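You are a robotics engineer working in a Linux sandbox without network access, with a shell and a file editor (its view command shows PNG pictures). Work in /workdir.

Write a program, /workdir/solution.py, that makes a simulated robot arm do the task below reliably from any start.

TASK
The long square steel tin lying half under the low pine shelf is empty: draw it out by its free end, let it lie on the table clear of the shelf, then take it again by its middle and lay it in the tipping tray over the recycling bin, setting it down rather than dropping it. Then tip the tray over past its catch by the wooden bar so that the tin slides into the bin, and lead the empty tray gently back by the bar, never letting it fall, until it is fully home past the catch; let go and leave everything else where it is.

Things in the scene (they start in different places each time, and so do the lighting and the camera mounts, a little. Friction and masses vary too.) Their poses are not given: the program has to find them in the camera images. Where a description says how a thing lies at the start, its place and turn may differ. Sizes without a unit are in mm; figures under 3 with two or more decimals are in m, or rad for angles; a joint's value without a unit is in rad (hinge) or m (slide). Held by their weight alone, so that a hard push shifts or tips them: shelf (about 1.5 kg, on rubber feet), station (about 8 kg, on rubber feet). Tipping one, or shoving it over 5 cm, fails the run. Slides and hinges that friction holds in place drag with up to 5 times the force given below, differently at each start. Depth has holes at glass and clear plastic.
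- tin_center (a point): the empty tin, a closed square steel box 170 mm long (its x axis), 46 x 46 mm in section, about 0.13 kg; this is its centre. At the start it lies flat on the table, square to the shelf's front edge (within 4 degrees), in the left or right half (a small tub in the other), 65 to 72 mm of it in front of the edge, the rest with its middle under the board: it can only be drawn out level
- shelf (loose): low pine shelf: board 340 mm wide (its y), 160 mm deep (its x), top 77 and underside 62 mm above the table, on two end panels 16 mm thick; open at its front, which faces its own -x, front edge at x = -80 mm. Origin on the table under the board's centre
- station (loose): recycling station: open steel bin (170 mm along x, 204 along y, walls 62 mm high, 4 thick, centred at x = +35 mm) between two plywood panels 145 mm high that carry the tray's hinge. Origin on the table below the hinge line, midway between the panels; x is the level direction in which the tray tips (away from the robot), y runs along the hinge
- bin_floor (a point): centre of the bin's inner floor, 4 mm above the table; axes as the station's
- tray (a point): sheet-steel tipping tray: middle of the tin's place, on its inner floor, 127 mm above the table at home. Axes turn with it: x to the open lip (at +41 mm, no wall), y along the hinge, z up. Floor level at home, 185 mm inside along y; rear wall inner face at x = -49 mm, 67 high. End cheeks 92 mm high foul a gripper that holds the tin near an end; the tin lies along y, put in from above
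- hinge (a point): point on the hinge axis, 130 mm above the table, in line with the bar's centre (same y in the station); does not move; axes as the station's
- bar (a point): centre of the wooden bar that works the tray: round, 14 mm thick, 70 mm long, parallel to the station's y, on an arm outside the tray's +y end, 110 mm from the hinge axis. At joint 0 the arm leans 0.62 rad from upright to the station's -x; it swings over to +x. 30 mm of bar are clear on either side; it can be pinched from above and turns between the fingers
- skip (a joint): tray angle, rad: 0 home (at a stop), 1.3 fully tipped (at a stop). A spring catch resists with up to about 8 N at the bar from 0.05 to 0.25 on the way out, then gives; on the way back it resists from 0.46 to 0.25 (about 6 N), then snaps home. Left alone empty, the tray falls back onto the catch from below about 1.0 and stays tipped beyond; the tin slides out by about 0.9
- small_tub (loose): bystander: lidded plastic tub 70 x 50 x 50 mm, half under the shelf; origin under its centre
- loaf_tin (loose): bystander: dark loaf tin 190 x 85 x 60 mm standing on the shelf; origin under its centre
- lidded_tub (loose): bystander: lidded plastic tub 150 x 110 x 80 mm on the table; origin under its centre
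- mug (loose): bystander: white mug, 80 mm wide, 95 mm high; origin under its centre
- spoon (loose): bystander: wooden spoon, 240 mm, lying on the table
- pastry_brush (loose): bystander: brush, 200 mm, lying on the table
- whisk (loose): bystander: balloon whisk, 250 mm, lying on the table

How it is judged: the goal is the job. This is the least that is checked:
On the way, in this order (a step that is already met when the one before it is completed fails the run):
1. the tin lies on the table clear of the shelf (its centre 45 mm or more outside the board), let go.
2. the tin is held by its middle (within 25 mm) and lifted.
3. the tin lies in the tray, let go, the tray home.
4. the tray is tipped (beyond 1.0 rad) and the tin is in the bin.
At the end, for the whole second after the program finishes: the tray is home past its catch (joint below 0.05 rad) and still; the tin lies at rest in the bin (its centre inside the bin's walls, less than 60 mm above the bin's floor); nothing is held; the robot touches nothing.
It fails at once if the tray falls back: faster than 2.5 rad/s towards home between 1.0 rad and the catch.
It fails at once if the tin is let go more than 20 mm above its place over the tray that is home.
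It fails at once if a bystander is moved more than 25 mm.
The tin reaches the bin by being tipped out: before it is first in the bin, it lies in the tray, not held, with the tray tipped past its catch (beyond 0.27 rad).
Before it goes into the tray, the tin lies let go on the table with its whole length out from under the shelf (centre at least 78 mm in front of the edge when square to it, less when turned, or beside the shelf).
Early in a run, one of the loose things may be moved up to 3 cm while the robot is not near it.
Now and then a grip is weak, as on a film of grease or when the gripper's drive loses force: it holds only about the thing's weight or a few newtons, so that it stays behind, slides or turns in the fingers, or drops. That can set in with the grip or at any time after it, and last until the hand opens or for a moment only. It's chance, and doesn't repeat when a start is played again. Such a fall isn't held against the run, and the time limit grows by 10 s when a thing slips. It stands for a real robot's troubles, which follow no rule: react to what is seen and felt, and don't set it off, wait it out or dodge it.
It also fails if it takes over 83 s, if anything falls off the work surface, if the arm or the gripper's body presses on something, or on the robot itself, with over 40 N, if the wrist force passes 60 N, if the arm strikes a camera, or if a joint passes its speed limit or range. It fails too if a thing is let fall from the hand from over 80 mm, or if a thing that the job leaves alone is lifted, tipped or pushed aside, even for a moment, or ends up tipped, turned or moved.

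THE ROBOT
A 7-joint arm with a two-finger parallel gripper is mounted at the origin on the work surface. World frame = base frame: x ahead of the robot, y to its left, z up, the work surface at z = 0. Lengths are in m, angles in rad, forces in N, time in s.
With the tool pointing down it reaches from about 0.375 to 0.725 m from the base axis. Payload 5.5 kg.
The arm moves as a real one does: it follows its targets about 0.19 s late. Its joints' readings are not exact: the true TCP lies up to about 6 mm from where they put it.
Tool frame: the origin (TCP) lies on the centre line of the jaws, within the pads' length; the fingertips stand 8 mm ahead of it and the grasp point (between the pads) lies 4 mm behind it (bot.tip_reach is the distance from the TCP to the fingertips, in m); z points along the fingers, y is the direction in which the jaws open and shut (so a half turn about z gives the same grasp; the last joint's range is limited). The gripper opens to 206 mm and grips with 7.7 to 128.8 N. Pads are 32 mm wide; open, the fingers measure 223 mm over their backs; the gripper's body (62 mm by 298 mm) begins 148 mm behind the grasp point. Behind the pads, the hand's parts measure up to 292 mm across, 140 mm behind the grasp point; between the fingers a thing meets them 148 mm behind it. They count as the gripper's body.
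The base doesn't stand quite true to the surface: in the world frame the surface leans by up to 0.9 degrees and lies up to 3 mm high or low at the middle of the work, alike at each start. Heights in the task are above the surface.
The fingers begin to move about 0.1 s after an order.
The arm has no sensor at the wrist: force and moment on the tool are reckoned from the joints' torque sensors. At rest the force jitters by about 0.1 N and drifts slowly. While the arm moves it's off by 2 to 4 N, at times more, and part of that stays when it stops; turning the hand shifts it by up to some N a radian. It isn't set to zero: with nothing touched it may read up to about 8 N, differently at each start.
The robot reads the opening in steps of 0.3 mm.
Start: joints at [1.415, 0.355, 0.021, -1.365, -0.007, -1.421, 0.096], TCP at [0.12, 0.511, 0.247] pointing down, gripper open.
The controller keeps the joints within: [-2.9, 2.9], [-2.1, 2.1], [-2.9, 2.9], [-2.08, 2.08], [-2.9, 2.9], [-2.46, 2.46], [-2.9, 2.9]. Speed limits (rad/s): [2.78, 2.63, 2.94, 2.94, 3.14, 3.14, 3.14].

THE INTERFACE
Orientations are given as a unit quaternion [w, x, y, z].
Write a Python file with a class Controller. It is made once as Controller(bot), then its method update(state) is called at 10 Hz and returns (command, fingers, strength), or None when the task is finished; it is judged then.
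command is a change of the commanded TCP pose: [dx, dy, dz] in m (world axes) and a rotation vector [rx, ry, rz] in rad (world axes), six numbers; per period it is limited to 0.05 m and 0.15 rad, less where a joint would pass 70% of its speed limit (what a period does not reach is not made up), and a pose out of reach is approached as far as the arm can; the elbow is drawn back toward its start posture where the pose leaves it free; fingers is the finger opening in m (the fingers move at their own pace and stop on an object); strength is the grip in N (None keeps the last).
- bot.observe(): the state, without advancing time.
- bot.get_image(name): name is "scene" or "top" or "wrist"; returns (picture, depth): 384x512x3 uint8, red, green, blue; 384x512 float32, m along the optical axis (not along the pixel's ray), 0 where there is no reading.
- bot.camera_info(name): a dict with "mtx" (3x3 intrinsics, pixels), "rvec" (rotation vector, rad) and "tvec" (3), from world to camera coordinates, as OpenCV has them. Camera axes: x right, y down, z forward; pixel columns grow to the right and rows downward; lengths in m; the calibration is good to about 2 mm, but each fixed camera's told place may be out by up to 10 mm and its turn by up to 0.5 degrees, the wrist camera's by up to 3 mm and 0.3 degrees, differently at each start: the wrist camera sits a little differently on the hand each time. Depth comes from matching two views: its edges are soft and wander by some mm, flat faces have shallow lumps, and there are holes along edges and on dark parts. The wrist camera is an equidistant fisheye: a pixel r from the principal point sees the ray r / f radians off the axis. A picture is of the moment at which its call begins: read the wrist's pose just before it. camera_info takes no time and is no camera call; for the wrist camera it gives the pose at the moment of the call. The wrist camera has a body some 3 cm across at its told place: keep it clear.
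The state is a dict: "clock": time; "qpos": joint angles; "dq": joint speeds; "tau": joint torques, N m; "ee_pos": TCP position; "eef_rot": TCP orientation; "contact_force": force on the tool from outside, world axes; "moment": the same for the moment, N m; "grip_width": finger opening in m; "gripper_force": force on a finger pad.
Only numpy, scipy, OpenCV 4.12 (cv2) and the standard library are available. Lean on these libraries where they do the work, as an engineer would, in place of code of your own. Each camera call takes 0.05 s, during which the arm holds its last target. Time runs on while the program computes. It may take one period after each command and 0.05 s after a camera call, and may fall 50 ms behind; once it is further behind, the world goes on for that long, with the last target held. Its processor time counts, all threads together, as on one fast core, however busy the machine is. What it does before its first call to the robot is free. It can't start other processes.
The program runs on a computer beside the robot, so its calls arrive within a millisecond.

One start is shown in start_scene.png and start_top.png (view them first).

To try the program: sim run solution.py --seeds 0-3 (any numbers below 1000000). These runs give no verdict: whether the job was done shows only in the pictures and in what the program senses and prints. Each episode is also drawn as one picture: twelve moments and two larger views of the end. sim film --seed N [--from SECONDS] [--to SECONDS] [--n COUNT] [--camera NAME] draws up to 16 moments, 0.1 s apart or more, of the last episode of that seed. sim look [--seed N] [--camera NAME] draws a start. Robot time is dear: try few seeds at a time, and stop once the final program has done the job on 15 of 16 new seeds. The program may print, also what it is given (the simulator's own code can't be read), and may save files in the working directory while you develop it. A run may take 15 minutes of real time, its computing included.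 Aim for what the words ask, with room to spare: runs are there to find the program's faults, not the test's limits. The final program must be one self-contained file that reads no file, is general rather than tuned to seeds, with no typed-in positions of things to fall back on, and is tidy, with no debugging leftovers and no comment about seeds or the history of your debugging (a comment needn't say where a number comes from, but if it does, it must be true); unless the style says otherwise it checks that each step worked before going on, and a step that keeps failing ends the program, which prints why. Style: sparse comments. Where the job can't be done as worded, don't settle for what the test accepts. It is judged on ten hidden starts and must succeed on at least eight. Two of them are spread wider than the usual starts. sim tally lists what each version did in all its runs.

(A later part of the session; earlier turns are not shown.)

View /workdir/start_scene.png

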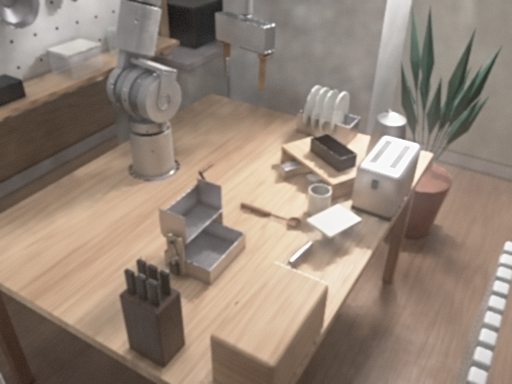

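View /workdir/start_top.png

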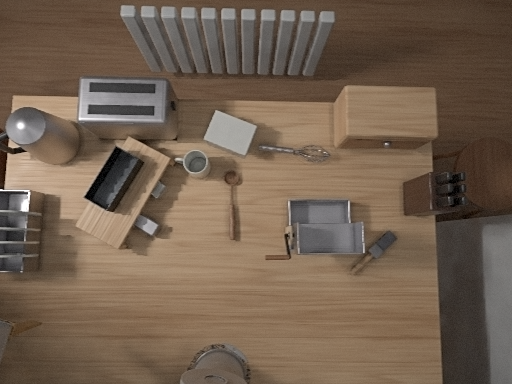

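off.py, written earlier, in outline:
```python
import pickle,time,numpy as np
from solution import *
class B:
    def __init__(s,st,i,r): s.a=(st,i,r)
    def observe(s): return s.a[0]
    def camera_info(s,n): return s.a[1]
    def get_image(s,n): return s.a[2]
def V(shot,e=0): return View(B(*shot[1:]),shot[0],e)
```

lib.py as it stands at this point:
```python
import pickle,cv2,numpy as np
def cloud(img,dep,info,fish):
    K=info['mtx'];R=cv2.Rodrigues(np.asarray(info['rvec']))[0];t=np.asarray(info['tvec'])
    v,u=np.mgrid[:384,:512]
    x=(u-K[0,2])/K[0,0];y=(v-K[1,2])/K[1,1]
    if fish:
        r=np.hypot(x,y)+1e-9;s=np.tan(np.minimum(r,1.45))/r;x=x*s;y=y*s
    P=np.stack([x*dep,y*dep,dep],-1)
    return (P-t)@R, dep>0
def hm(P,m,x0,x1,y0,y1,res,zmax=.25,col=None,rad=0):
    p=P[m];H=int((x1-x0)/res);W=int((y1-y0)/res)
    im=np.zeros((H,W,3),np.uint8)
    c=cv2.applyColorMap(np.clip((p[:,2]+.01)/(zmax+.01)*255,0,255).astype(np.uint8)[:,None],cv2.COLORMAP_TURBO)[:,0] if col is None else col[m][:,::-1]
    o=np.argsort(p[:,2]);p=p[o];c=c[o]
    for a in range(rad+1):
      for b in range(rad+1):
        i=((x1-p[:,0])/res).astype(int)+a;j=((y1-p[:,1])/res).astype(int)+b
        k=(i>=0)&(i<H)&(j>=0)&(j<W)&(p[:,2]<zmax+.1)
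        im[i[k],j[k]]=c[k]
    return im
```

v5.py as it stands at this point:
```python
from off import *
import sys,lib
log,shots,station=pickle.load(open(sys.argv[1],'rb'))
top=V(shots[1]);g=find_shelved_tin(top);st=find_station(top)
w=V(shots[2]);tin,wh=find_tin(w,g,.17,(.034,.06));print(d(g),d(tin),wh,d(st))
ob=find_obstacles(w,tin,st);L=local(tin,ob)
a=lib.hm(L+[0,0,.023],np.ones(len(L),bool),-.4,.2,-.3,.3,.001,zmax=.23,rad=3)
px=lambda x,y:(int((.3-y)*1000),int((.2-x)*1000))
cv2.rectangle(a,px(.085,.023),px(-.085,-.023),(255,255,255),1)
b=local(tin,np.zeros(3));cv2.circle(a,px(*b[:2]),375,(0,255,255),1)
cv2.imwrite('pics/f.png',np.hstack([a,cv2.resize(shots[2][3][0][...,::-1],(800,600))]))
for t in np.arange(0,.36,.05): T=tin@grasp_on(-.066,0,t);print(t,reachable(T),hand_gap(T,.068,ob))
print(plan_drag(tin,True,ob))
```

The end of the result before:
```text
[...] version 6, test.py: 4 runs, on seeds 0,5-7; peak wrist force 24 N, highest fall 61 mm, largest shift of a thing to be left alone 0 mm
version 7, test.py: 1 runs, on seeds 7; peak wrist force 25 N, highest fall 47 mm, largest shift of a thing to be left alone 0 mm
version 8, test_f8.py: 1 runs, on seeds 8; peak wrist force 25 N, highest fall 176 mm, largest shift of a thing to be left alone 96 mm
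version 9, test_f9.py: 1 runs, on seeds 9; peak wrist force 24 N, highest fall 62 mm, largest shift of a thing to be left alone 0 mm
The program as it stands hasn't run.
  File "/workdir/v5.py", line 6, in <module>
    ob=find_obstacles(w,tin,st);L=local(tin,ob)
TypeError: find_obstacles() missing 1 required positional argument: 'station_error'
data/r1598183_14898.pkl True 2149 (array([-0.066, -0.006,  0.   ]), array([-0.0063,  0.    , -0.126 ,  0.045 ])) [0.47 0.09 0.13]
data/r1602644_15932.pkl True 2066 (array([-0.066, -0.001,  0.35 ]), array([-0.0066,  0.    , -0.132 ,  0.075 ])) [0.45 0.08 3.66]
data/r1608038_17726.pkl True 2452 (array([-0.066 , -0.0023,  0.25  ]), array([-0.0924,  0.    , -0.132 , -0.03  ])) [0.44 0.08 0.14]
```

```bash
cd /workdir; sed -i 's/find_obstacles(w,tin,st)/find_obstacles(w,tin,st,.015)/' v5.py; python3 v5.py data/r1602644_15932.pkl; sim film --seed 8 --from 9 --to 25.5 --n 12 --camera top;  sim film --seed 8 --from 22.9 --to 24.4 --n 12 --camera scene
```

View /workdir/pics/f.png

View /workdir/pics/part_0_7.png

```text
[ 0.4775  0.201   0.0246  0.96    0.0049 -0.0009] [ 0.4833  0.2073  0.0225  0.9655  0.0022 -0.0137] False [ 0.569  -0.1547  0.0031 -0.0816  0.0017 -0.0047]
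0.0 True 0.0
0.05 True 0.008718965770485226
0.1 True 0.018996994157926092
0.15000000000000002 True 0.020433015680128806
0.2 True 0.017477764571517174
0.25 True 0.014502368048308116
0.30000000000000004 True 0.01150895965862915
0.35000000000000003 True 0.008499335966043797
(array([[ 0.9394,  0.    , -0.3429, -0.066 ],
       [ 0.    , -1.    , -0.    ,  0.    ],
       [-0.3429,  0.    , -0.9394, -0.001 ],
       [ 0.    ,  0.    ,  0.    ,  1.    ]]), 0.046, array([[-0.0066,  0.    ,  0.    ],
       [-0.132 ,  0.075 ,  0.    ]]))
picture: /workdir/pics/part_1_8.png
picture: /workdir/pics/part_2_8.png
```

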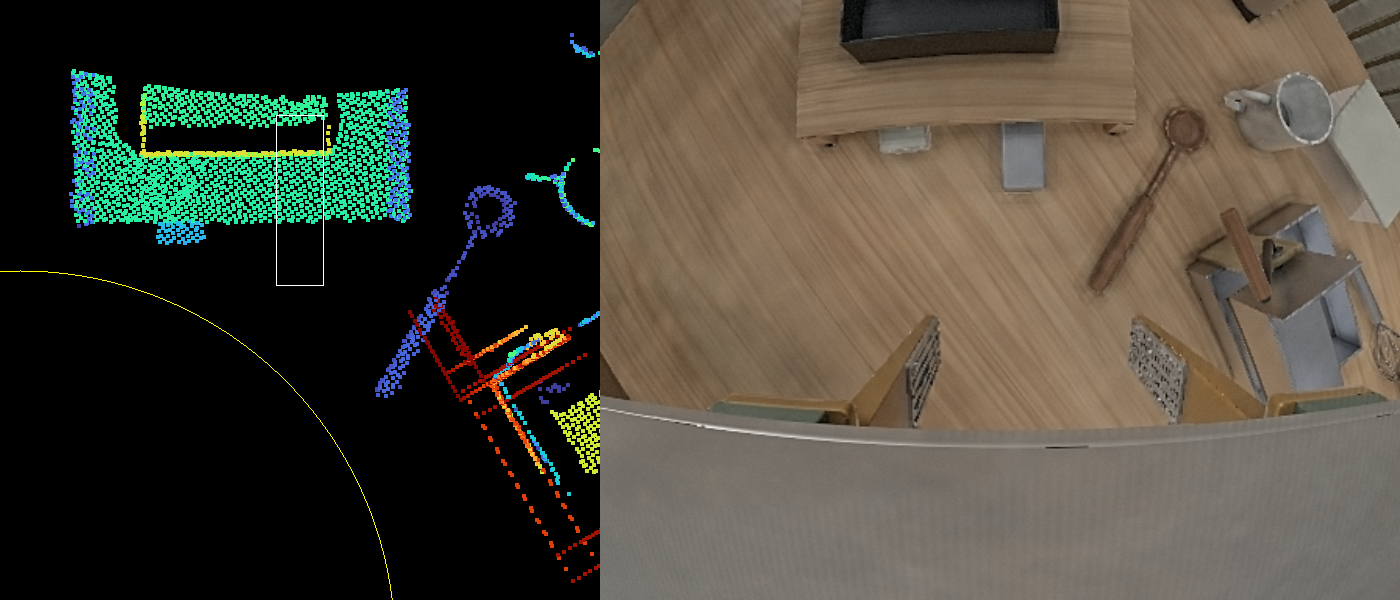

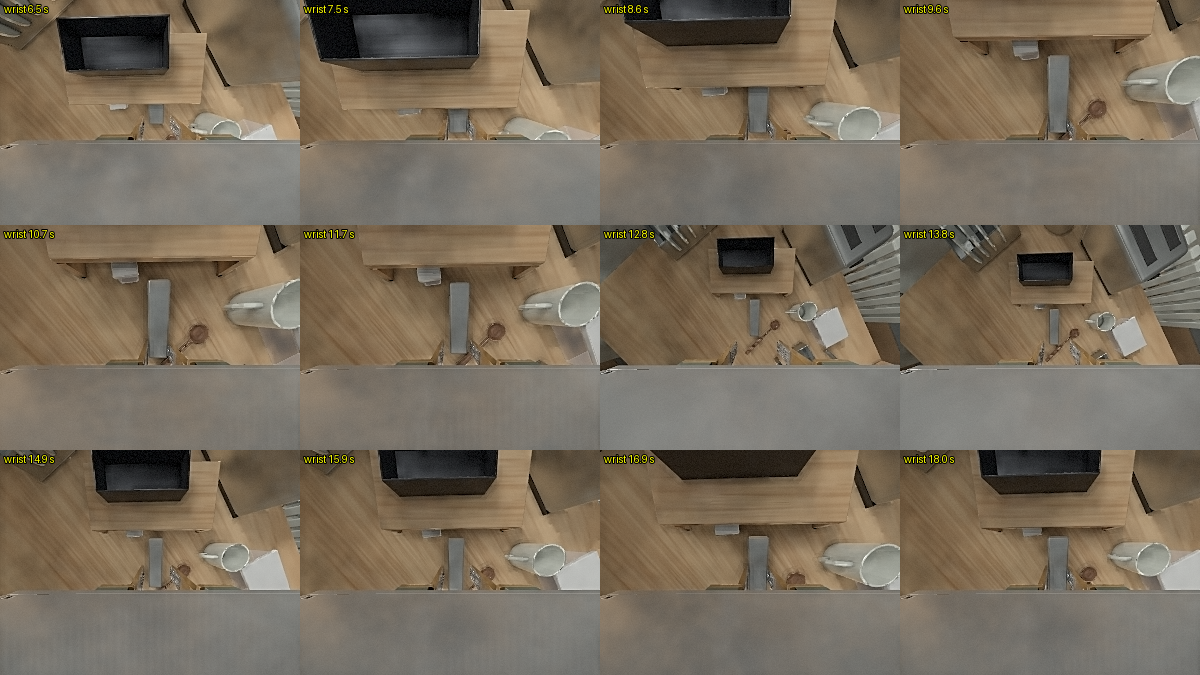

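View /workdir/pics/part_1_8.png

View /workdir/pics/part_2_8.png

```bash
cd /workdir; cat > sh.py <<'E'
import pickle,sys,cv2,numpy as np
log,shots,station=pickle.load(open(sys.argv[1],'rb'))
ims=[]
for s in shots[1:]:
    im=s[3][0][...,::-1].copy();cv2.putText(im,f"{s[1]['clock']:.1f}",(5,20),0,.7,(0,255,255),2);ims.append(im)
a=int(sys.argv[2]) if len(sys.argv)>2 else 0
ims=ims[a:a+12];ims+=[ims[0]*0]*(-len(ims)%3)
cv2.imwrite('pics/f.png',np.vstack([np.hstack(ims[i:i+3]) for i in range(0,len(ims),3)]))
E
python3 sh.py data/r1602644_15932.pkl
```

View /workdir/pics/f.png

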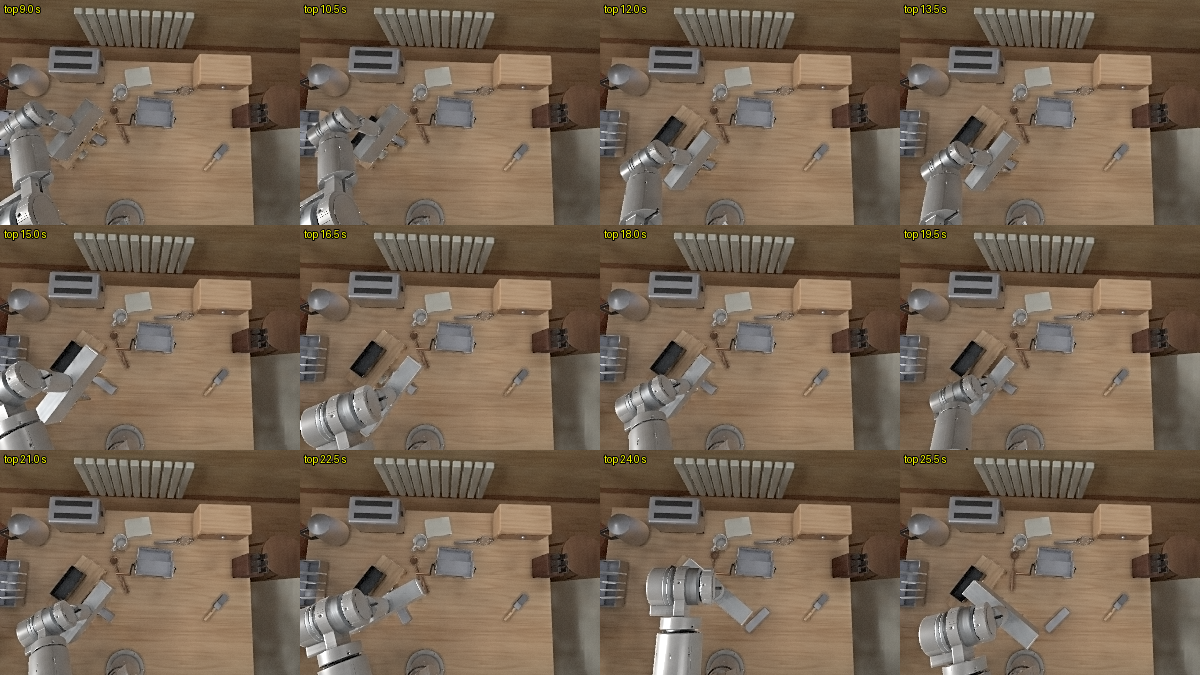

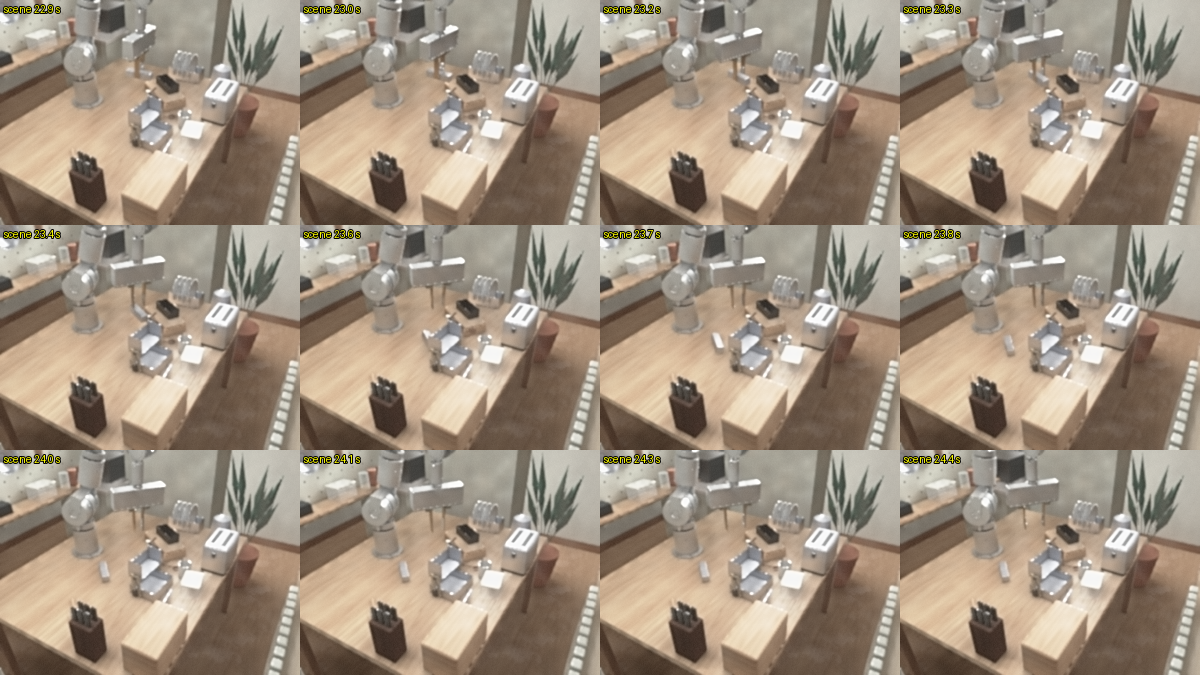

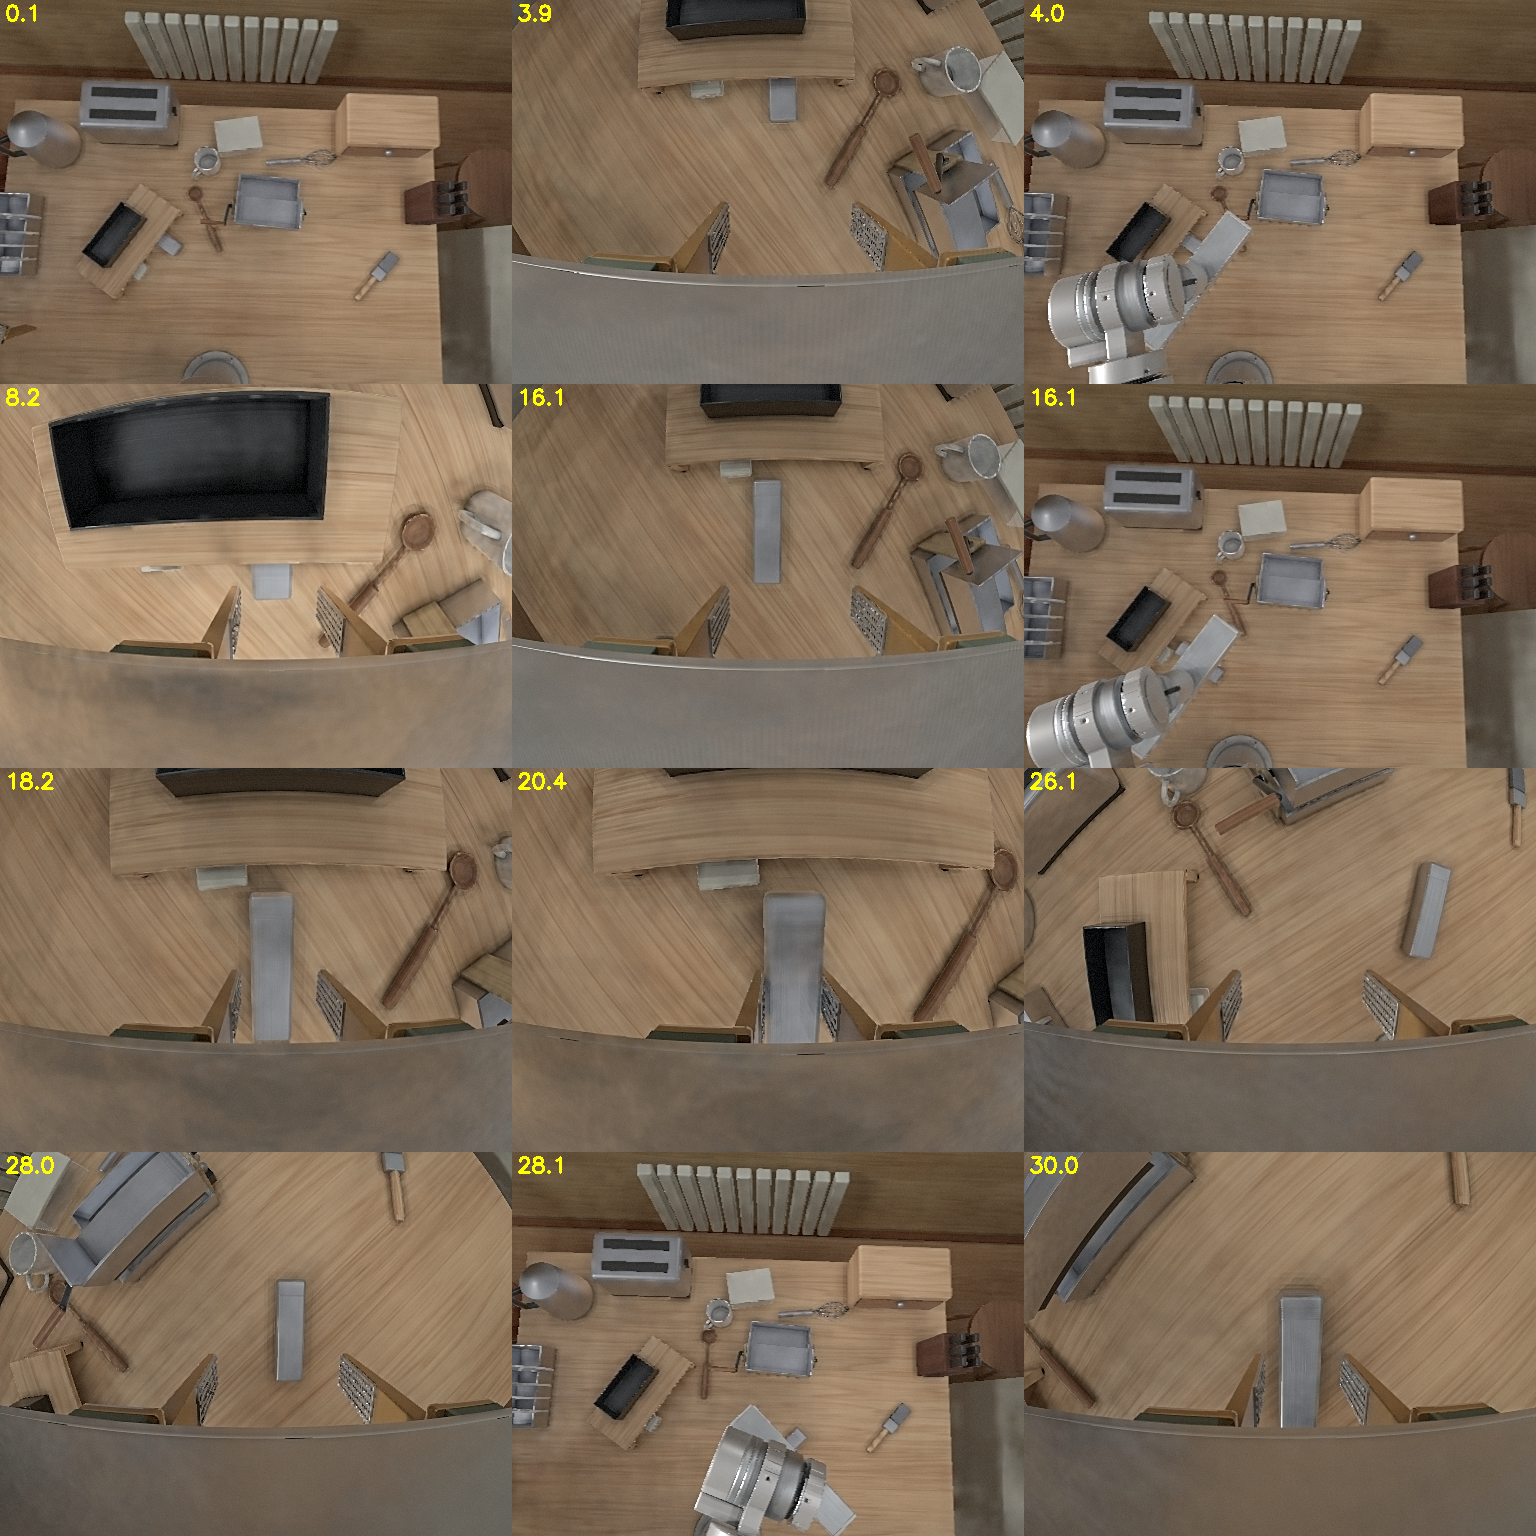

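```bash
cd /workdir; cat > syn.py <<'E'
from off import *
import sys,solution as S
def rect(hx,hy,z,cx=0,cy=0,step=.005):
    a,b=np.meshgrid(np.arange(-hx,hx+1e-6,step),np.arange(-hy,hy+1e-6,step));return np.c_[a.ravel()+cx,b.ravel()+cy,np.full(a.size,z)]
def rim(*a,**k):
    p=rect(*a,**k);return p[(p[:,0]==p[:,0].min())|(p[:,0]==p[:,0].max())|(p[:,1]==p[:,1].min())|(p[:,1]==p[:,1].max())]
def layout(r,wide):
    U=lambda a,b:(a+b)/2+wide*r.uniform(-1,1)*(b-a)/2
    while 1:
        sh=pose(U(.44,.61),U(.22,.37),0,U(.87,1.22));s=r.choice([-1,1])
        tin=sh@pose(-.08-r.uniform(.065,.072)+.085,.062*s,.023,r.uniform(-.07,.07))
        a=r.uniform(0,6.3);st=pose(U(.45,.6)+.025*np.cos(a),U(-.42,-.15)+.025*np.sin(a),0,U(-.2,.2))
        sp=pose(U(.46,.62),U(-.06,.12),0,U(-.3,.3));mug=pose(U(.68,.78),U(.08,.2))
        t=np.linspace(0,6.28,50)
        spoon=world(sp,np.vstack([rect(.055,.008,.016,-.065),rect(.04,.003,.007,.03),np.c_[.095+.025*np.cos(t),.025*np.sin(t),.008+0*t]]))
        m=world(mug,np.c_[.04*np.cos(t),.04*np.sin(t),.095+0*t])
        shelf=world(sh,np.vstack([rect(.05,.17,.077,-.03),rim(.042,.095,.137,.025,r.uniform(-.04,.04)),rect(.01,.025,.05,-.09,-.062*s),rect(.05,.01,.023,-.03,.16),rect(.05,.01,.023,-.03,-.16)]))
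        binp=world(st,np.vstack([rim(.085,.102,.062,.035),rect(.045,.09,.127,-.009),rect(.04,.005,.145,0,.11)]))
        inside=lambda T,p,c,h:box_gap(local(T,p)[:,:2],c,h)<.015
        if any(inside(sh,p,(0,0),(.08,.17)) or inside(tin,p,0,(.085,.023)) or inside(st,p,(.035,0),(.085,.12)) for p in (spoon,m)):continue
        if norm(st[:2,3])>.72 or norm(tin[:2,3])<.39 or norm(tin[:2,3])>.74:continue
        edges=np.vstack([np.linspace(a,b,15)+.015*np.array([x,y,0]) for a,b in STATION_EDGES for x,y in product((-1,1),repeat=2)])
        return tin,st,np.vstack([spoon,m,shelf,binp,world(st,edges)]),sh
def trial(k):
    wide=float(sys.argv[1]);tin,st,ob,sh=layout(np.random.default_rng(k),wide);t=time.process_time();hist=[]
    for n in range(4):
        cov=tin_gap(tin,ob[overhead(tin,ob)])<.007
        if not cov:
            g=plan_pick(tin,ob,st)
            if g is not None: return k,n,time.process_time()-t,hist,tray_heading(st,camera_first(g),0),d(g)[4]
        p=plan_drag(tin,cov,ob)
        if p is None:break
        end=p[2][-1];tin=shifted(tin,end) if end.ndim==1 else end;hist.append((round(d(p[0])[4],2),np.round(end,3) if end.ndim==1 else None))
    return k,-1,time.process_time()-t,hist,None,0
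if __name__=='__main__':
    from multiprocessing import Pool
    R=Pool(4).map(trial,range(int(sys.argv[2])))
    n=np.array([r[1] for r in R]);t=np.array([r[2] for r in R])
    print('drags',{int(v):int((n==v).sum()) for v in np.unique(n)},'time',np.percentile(t,[50,90,98,100]),'no heading',sum(r[4] is None and r[1]>0 for r in R),'+90',sum((r[4] or 0)>0 for r in R))
    print('failed',[r[0] for r in R if r[1]<0])
E
export OMP_NUM_THREADS=1 OPENBLAS_NUM_THREADS=1; python3 syn.py 1 300; python3 syn.py 1.35 300
```

```text
drags {-1: 23, 1: 277} time [0.1372 0.1698 0.2013 0.2458] no heading 0 +90 4
failed [6, 43, 52, 81, 89, 90, 93, 100, 106, 108, 124, 148, 170, 179, 194, 202, 206, 220, 241, 250, 259, 285, 290]
drags {-1: 26, 1: 274} time [0.1394 0.1719 0.1993 3.2818] no heading 0 +90 7
failed [6, 17, 23, 31, 46, 86, 89, 90, 100, 106, 108, 113, 127, 142, 148, 170, 194, 201, 202, 206, 219, 220, 240, 241, 259, 290]
```

```bash
cd /workdir; cat > sv.py <<'E'
from syn import *
import lib
ims=[]
for k in eval(sys.argv[2]):
    tin,st,ob,sh=layout(np.random.default_rng(k),float(sys.argv[1]));L=local(tin,ob)
    a=lib.hm(L+[0,0,.023],np.ones(len(L),bool),-.35,.1,-.25,.25,.00125,zmax=.23,rad=2)
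    px=lambda x,y:(int((.25-y)*800),int((.1-x)*800))
    cv2.rectangle(a,px(.085,.023),px(-.085,-.023),(255,255,255),1)
    b=local(tin,np.zeros(3));cv2.circle(a,px(*b[:2]),300,(0,255,255),1);cv2.putText(a,str(k),(5,20),0,.6,(255,255,255),2);cv2.rectangle(a,(0,0),(399,359),(90,90,90));ims.append(a)
ims+=[ims[0]*0]*(-len(ims)%4)
cv2.imwrite('pics/f.png',np.vstack([np.hstack(ims[i:i+4]) for i in range(0,len(ims),4)]))
E
python3 sv.py 1 "[6, 43, 52, 81, 89, 90, 93, 100, 106, 108, 124, 148, 170, 179, 194, 202]"
```

View /workdir/pics/f.png

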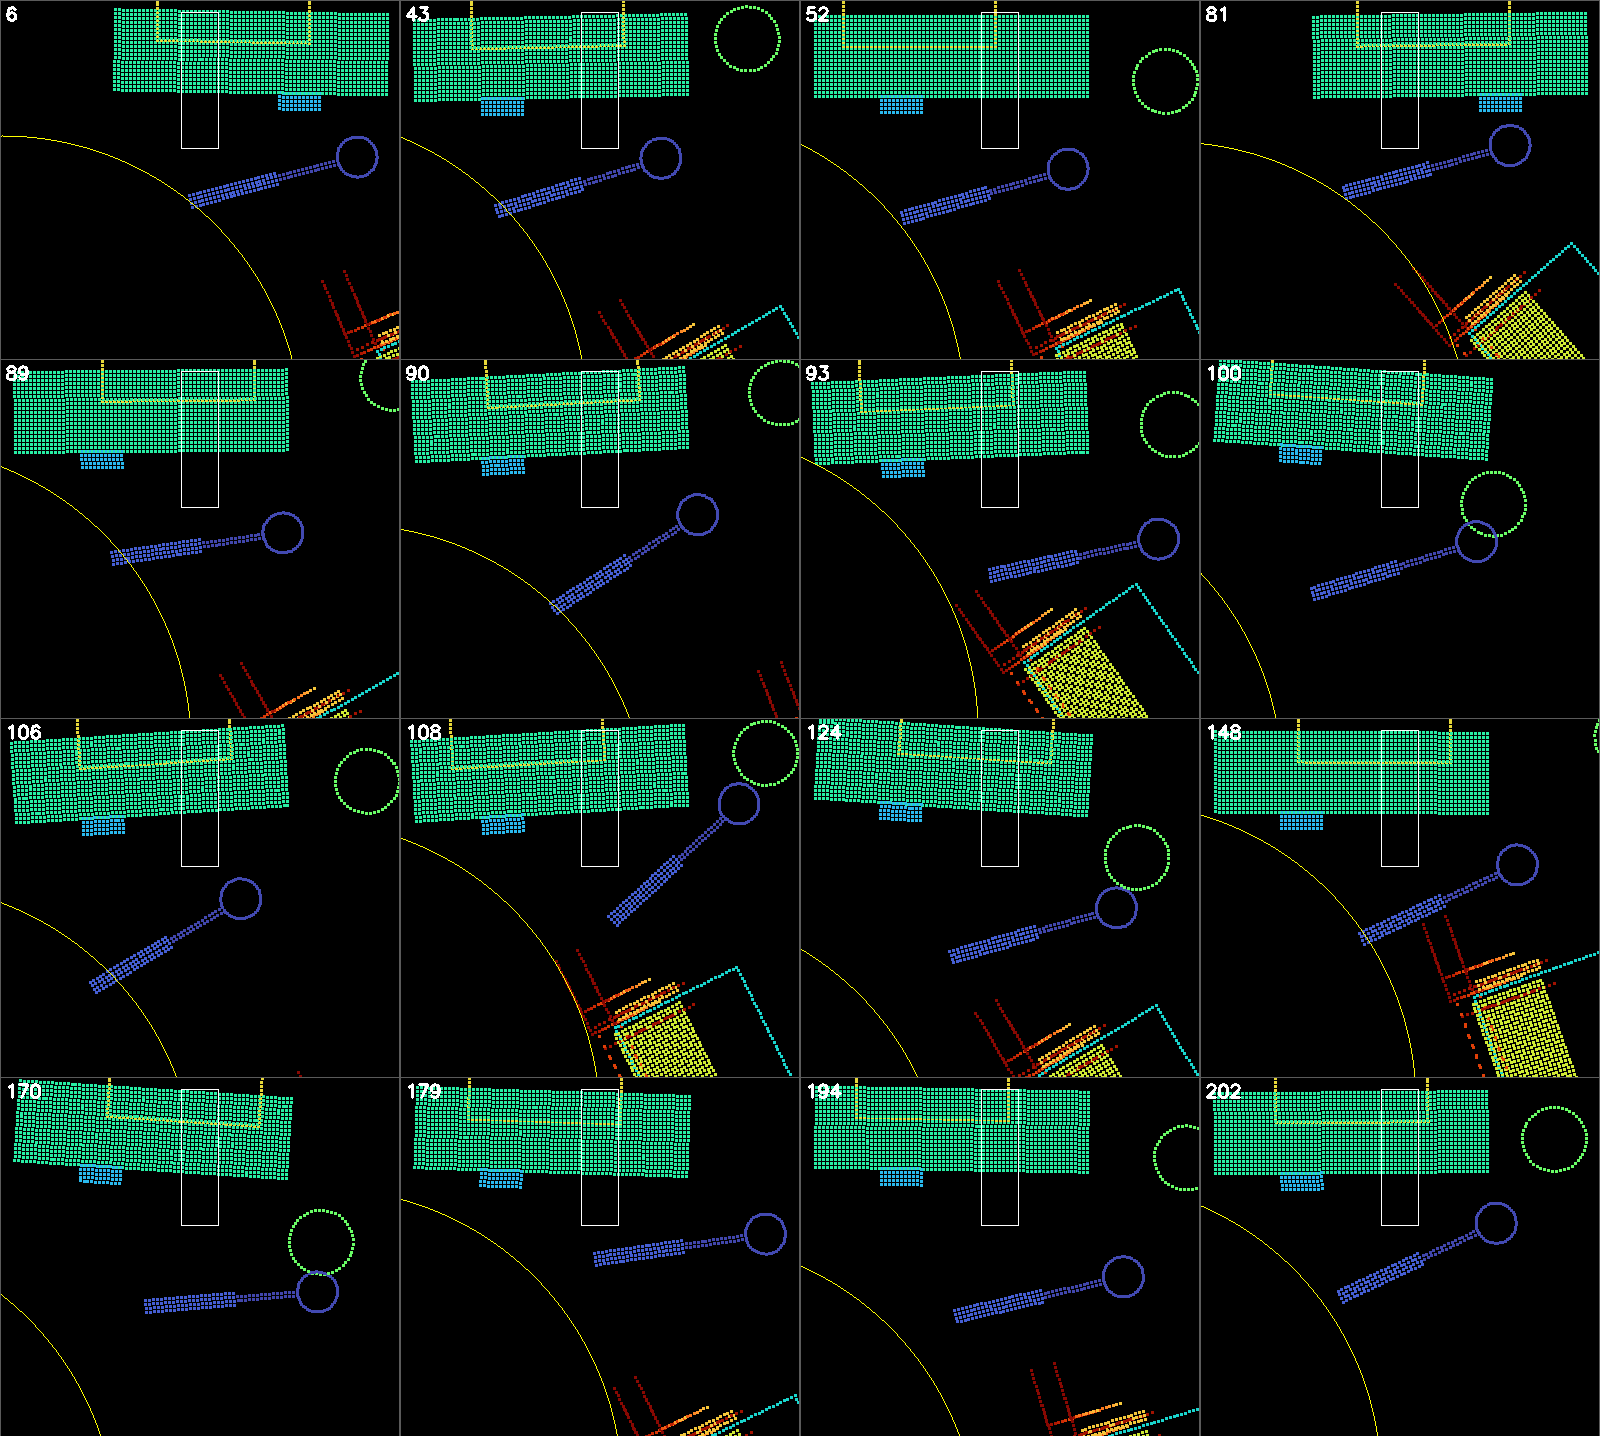

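```bash
cd /workdir; mkdir -p looks; time (for s in $(seq 100 147); do p=$(sim look --seed $s --camera top | awk '{print $2}'); mv $p looks/$s.png; done); python3 - <<'E'
import cv2,numpy as np
for n,r in enumerate((range(100,124),range(124,148))):
    ims=[]
    for s in r:
        im=cv2.imread(f'/workdir/looks/{s}.png');k=im.shape[1]/512
        im=cv2.resize(im[int(120*k):int(320*k),int(60*k):int(400*k)],(442,260),interpolation=cv2.INTER_CUBIC);cv2.putText(im,str(s),(5,250),0,.6,(0,255,255),2);ims.append(im)
    cv2.imwrite(f'/workdir/pics/m{n}.png',np.vstack([np.hstack(ims[i:i+4]) for i in range(0,24,4)]))
E
```

View /workdir/pics/m0.png

View /workdir/pics/m1.png

```text

real	1m55.943s
user	0m1.834s
sys	0m0.405s
```

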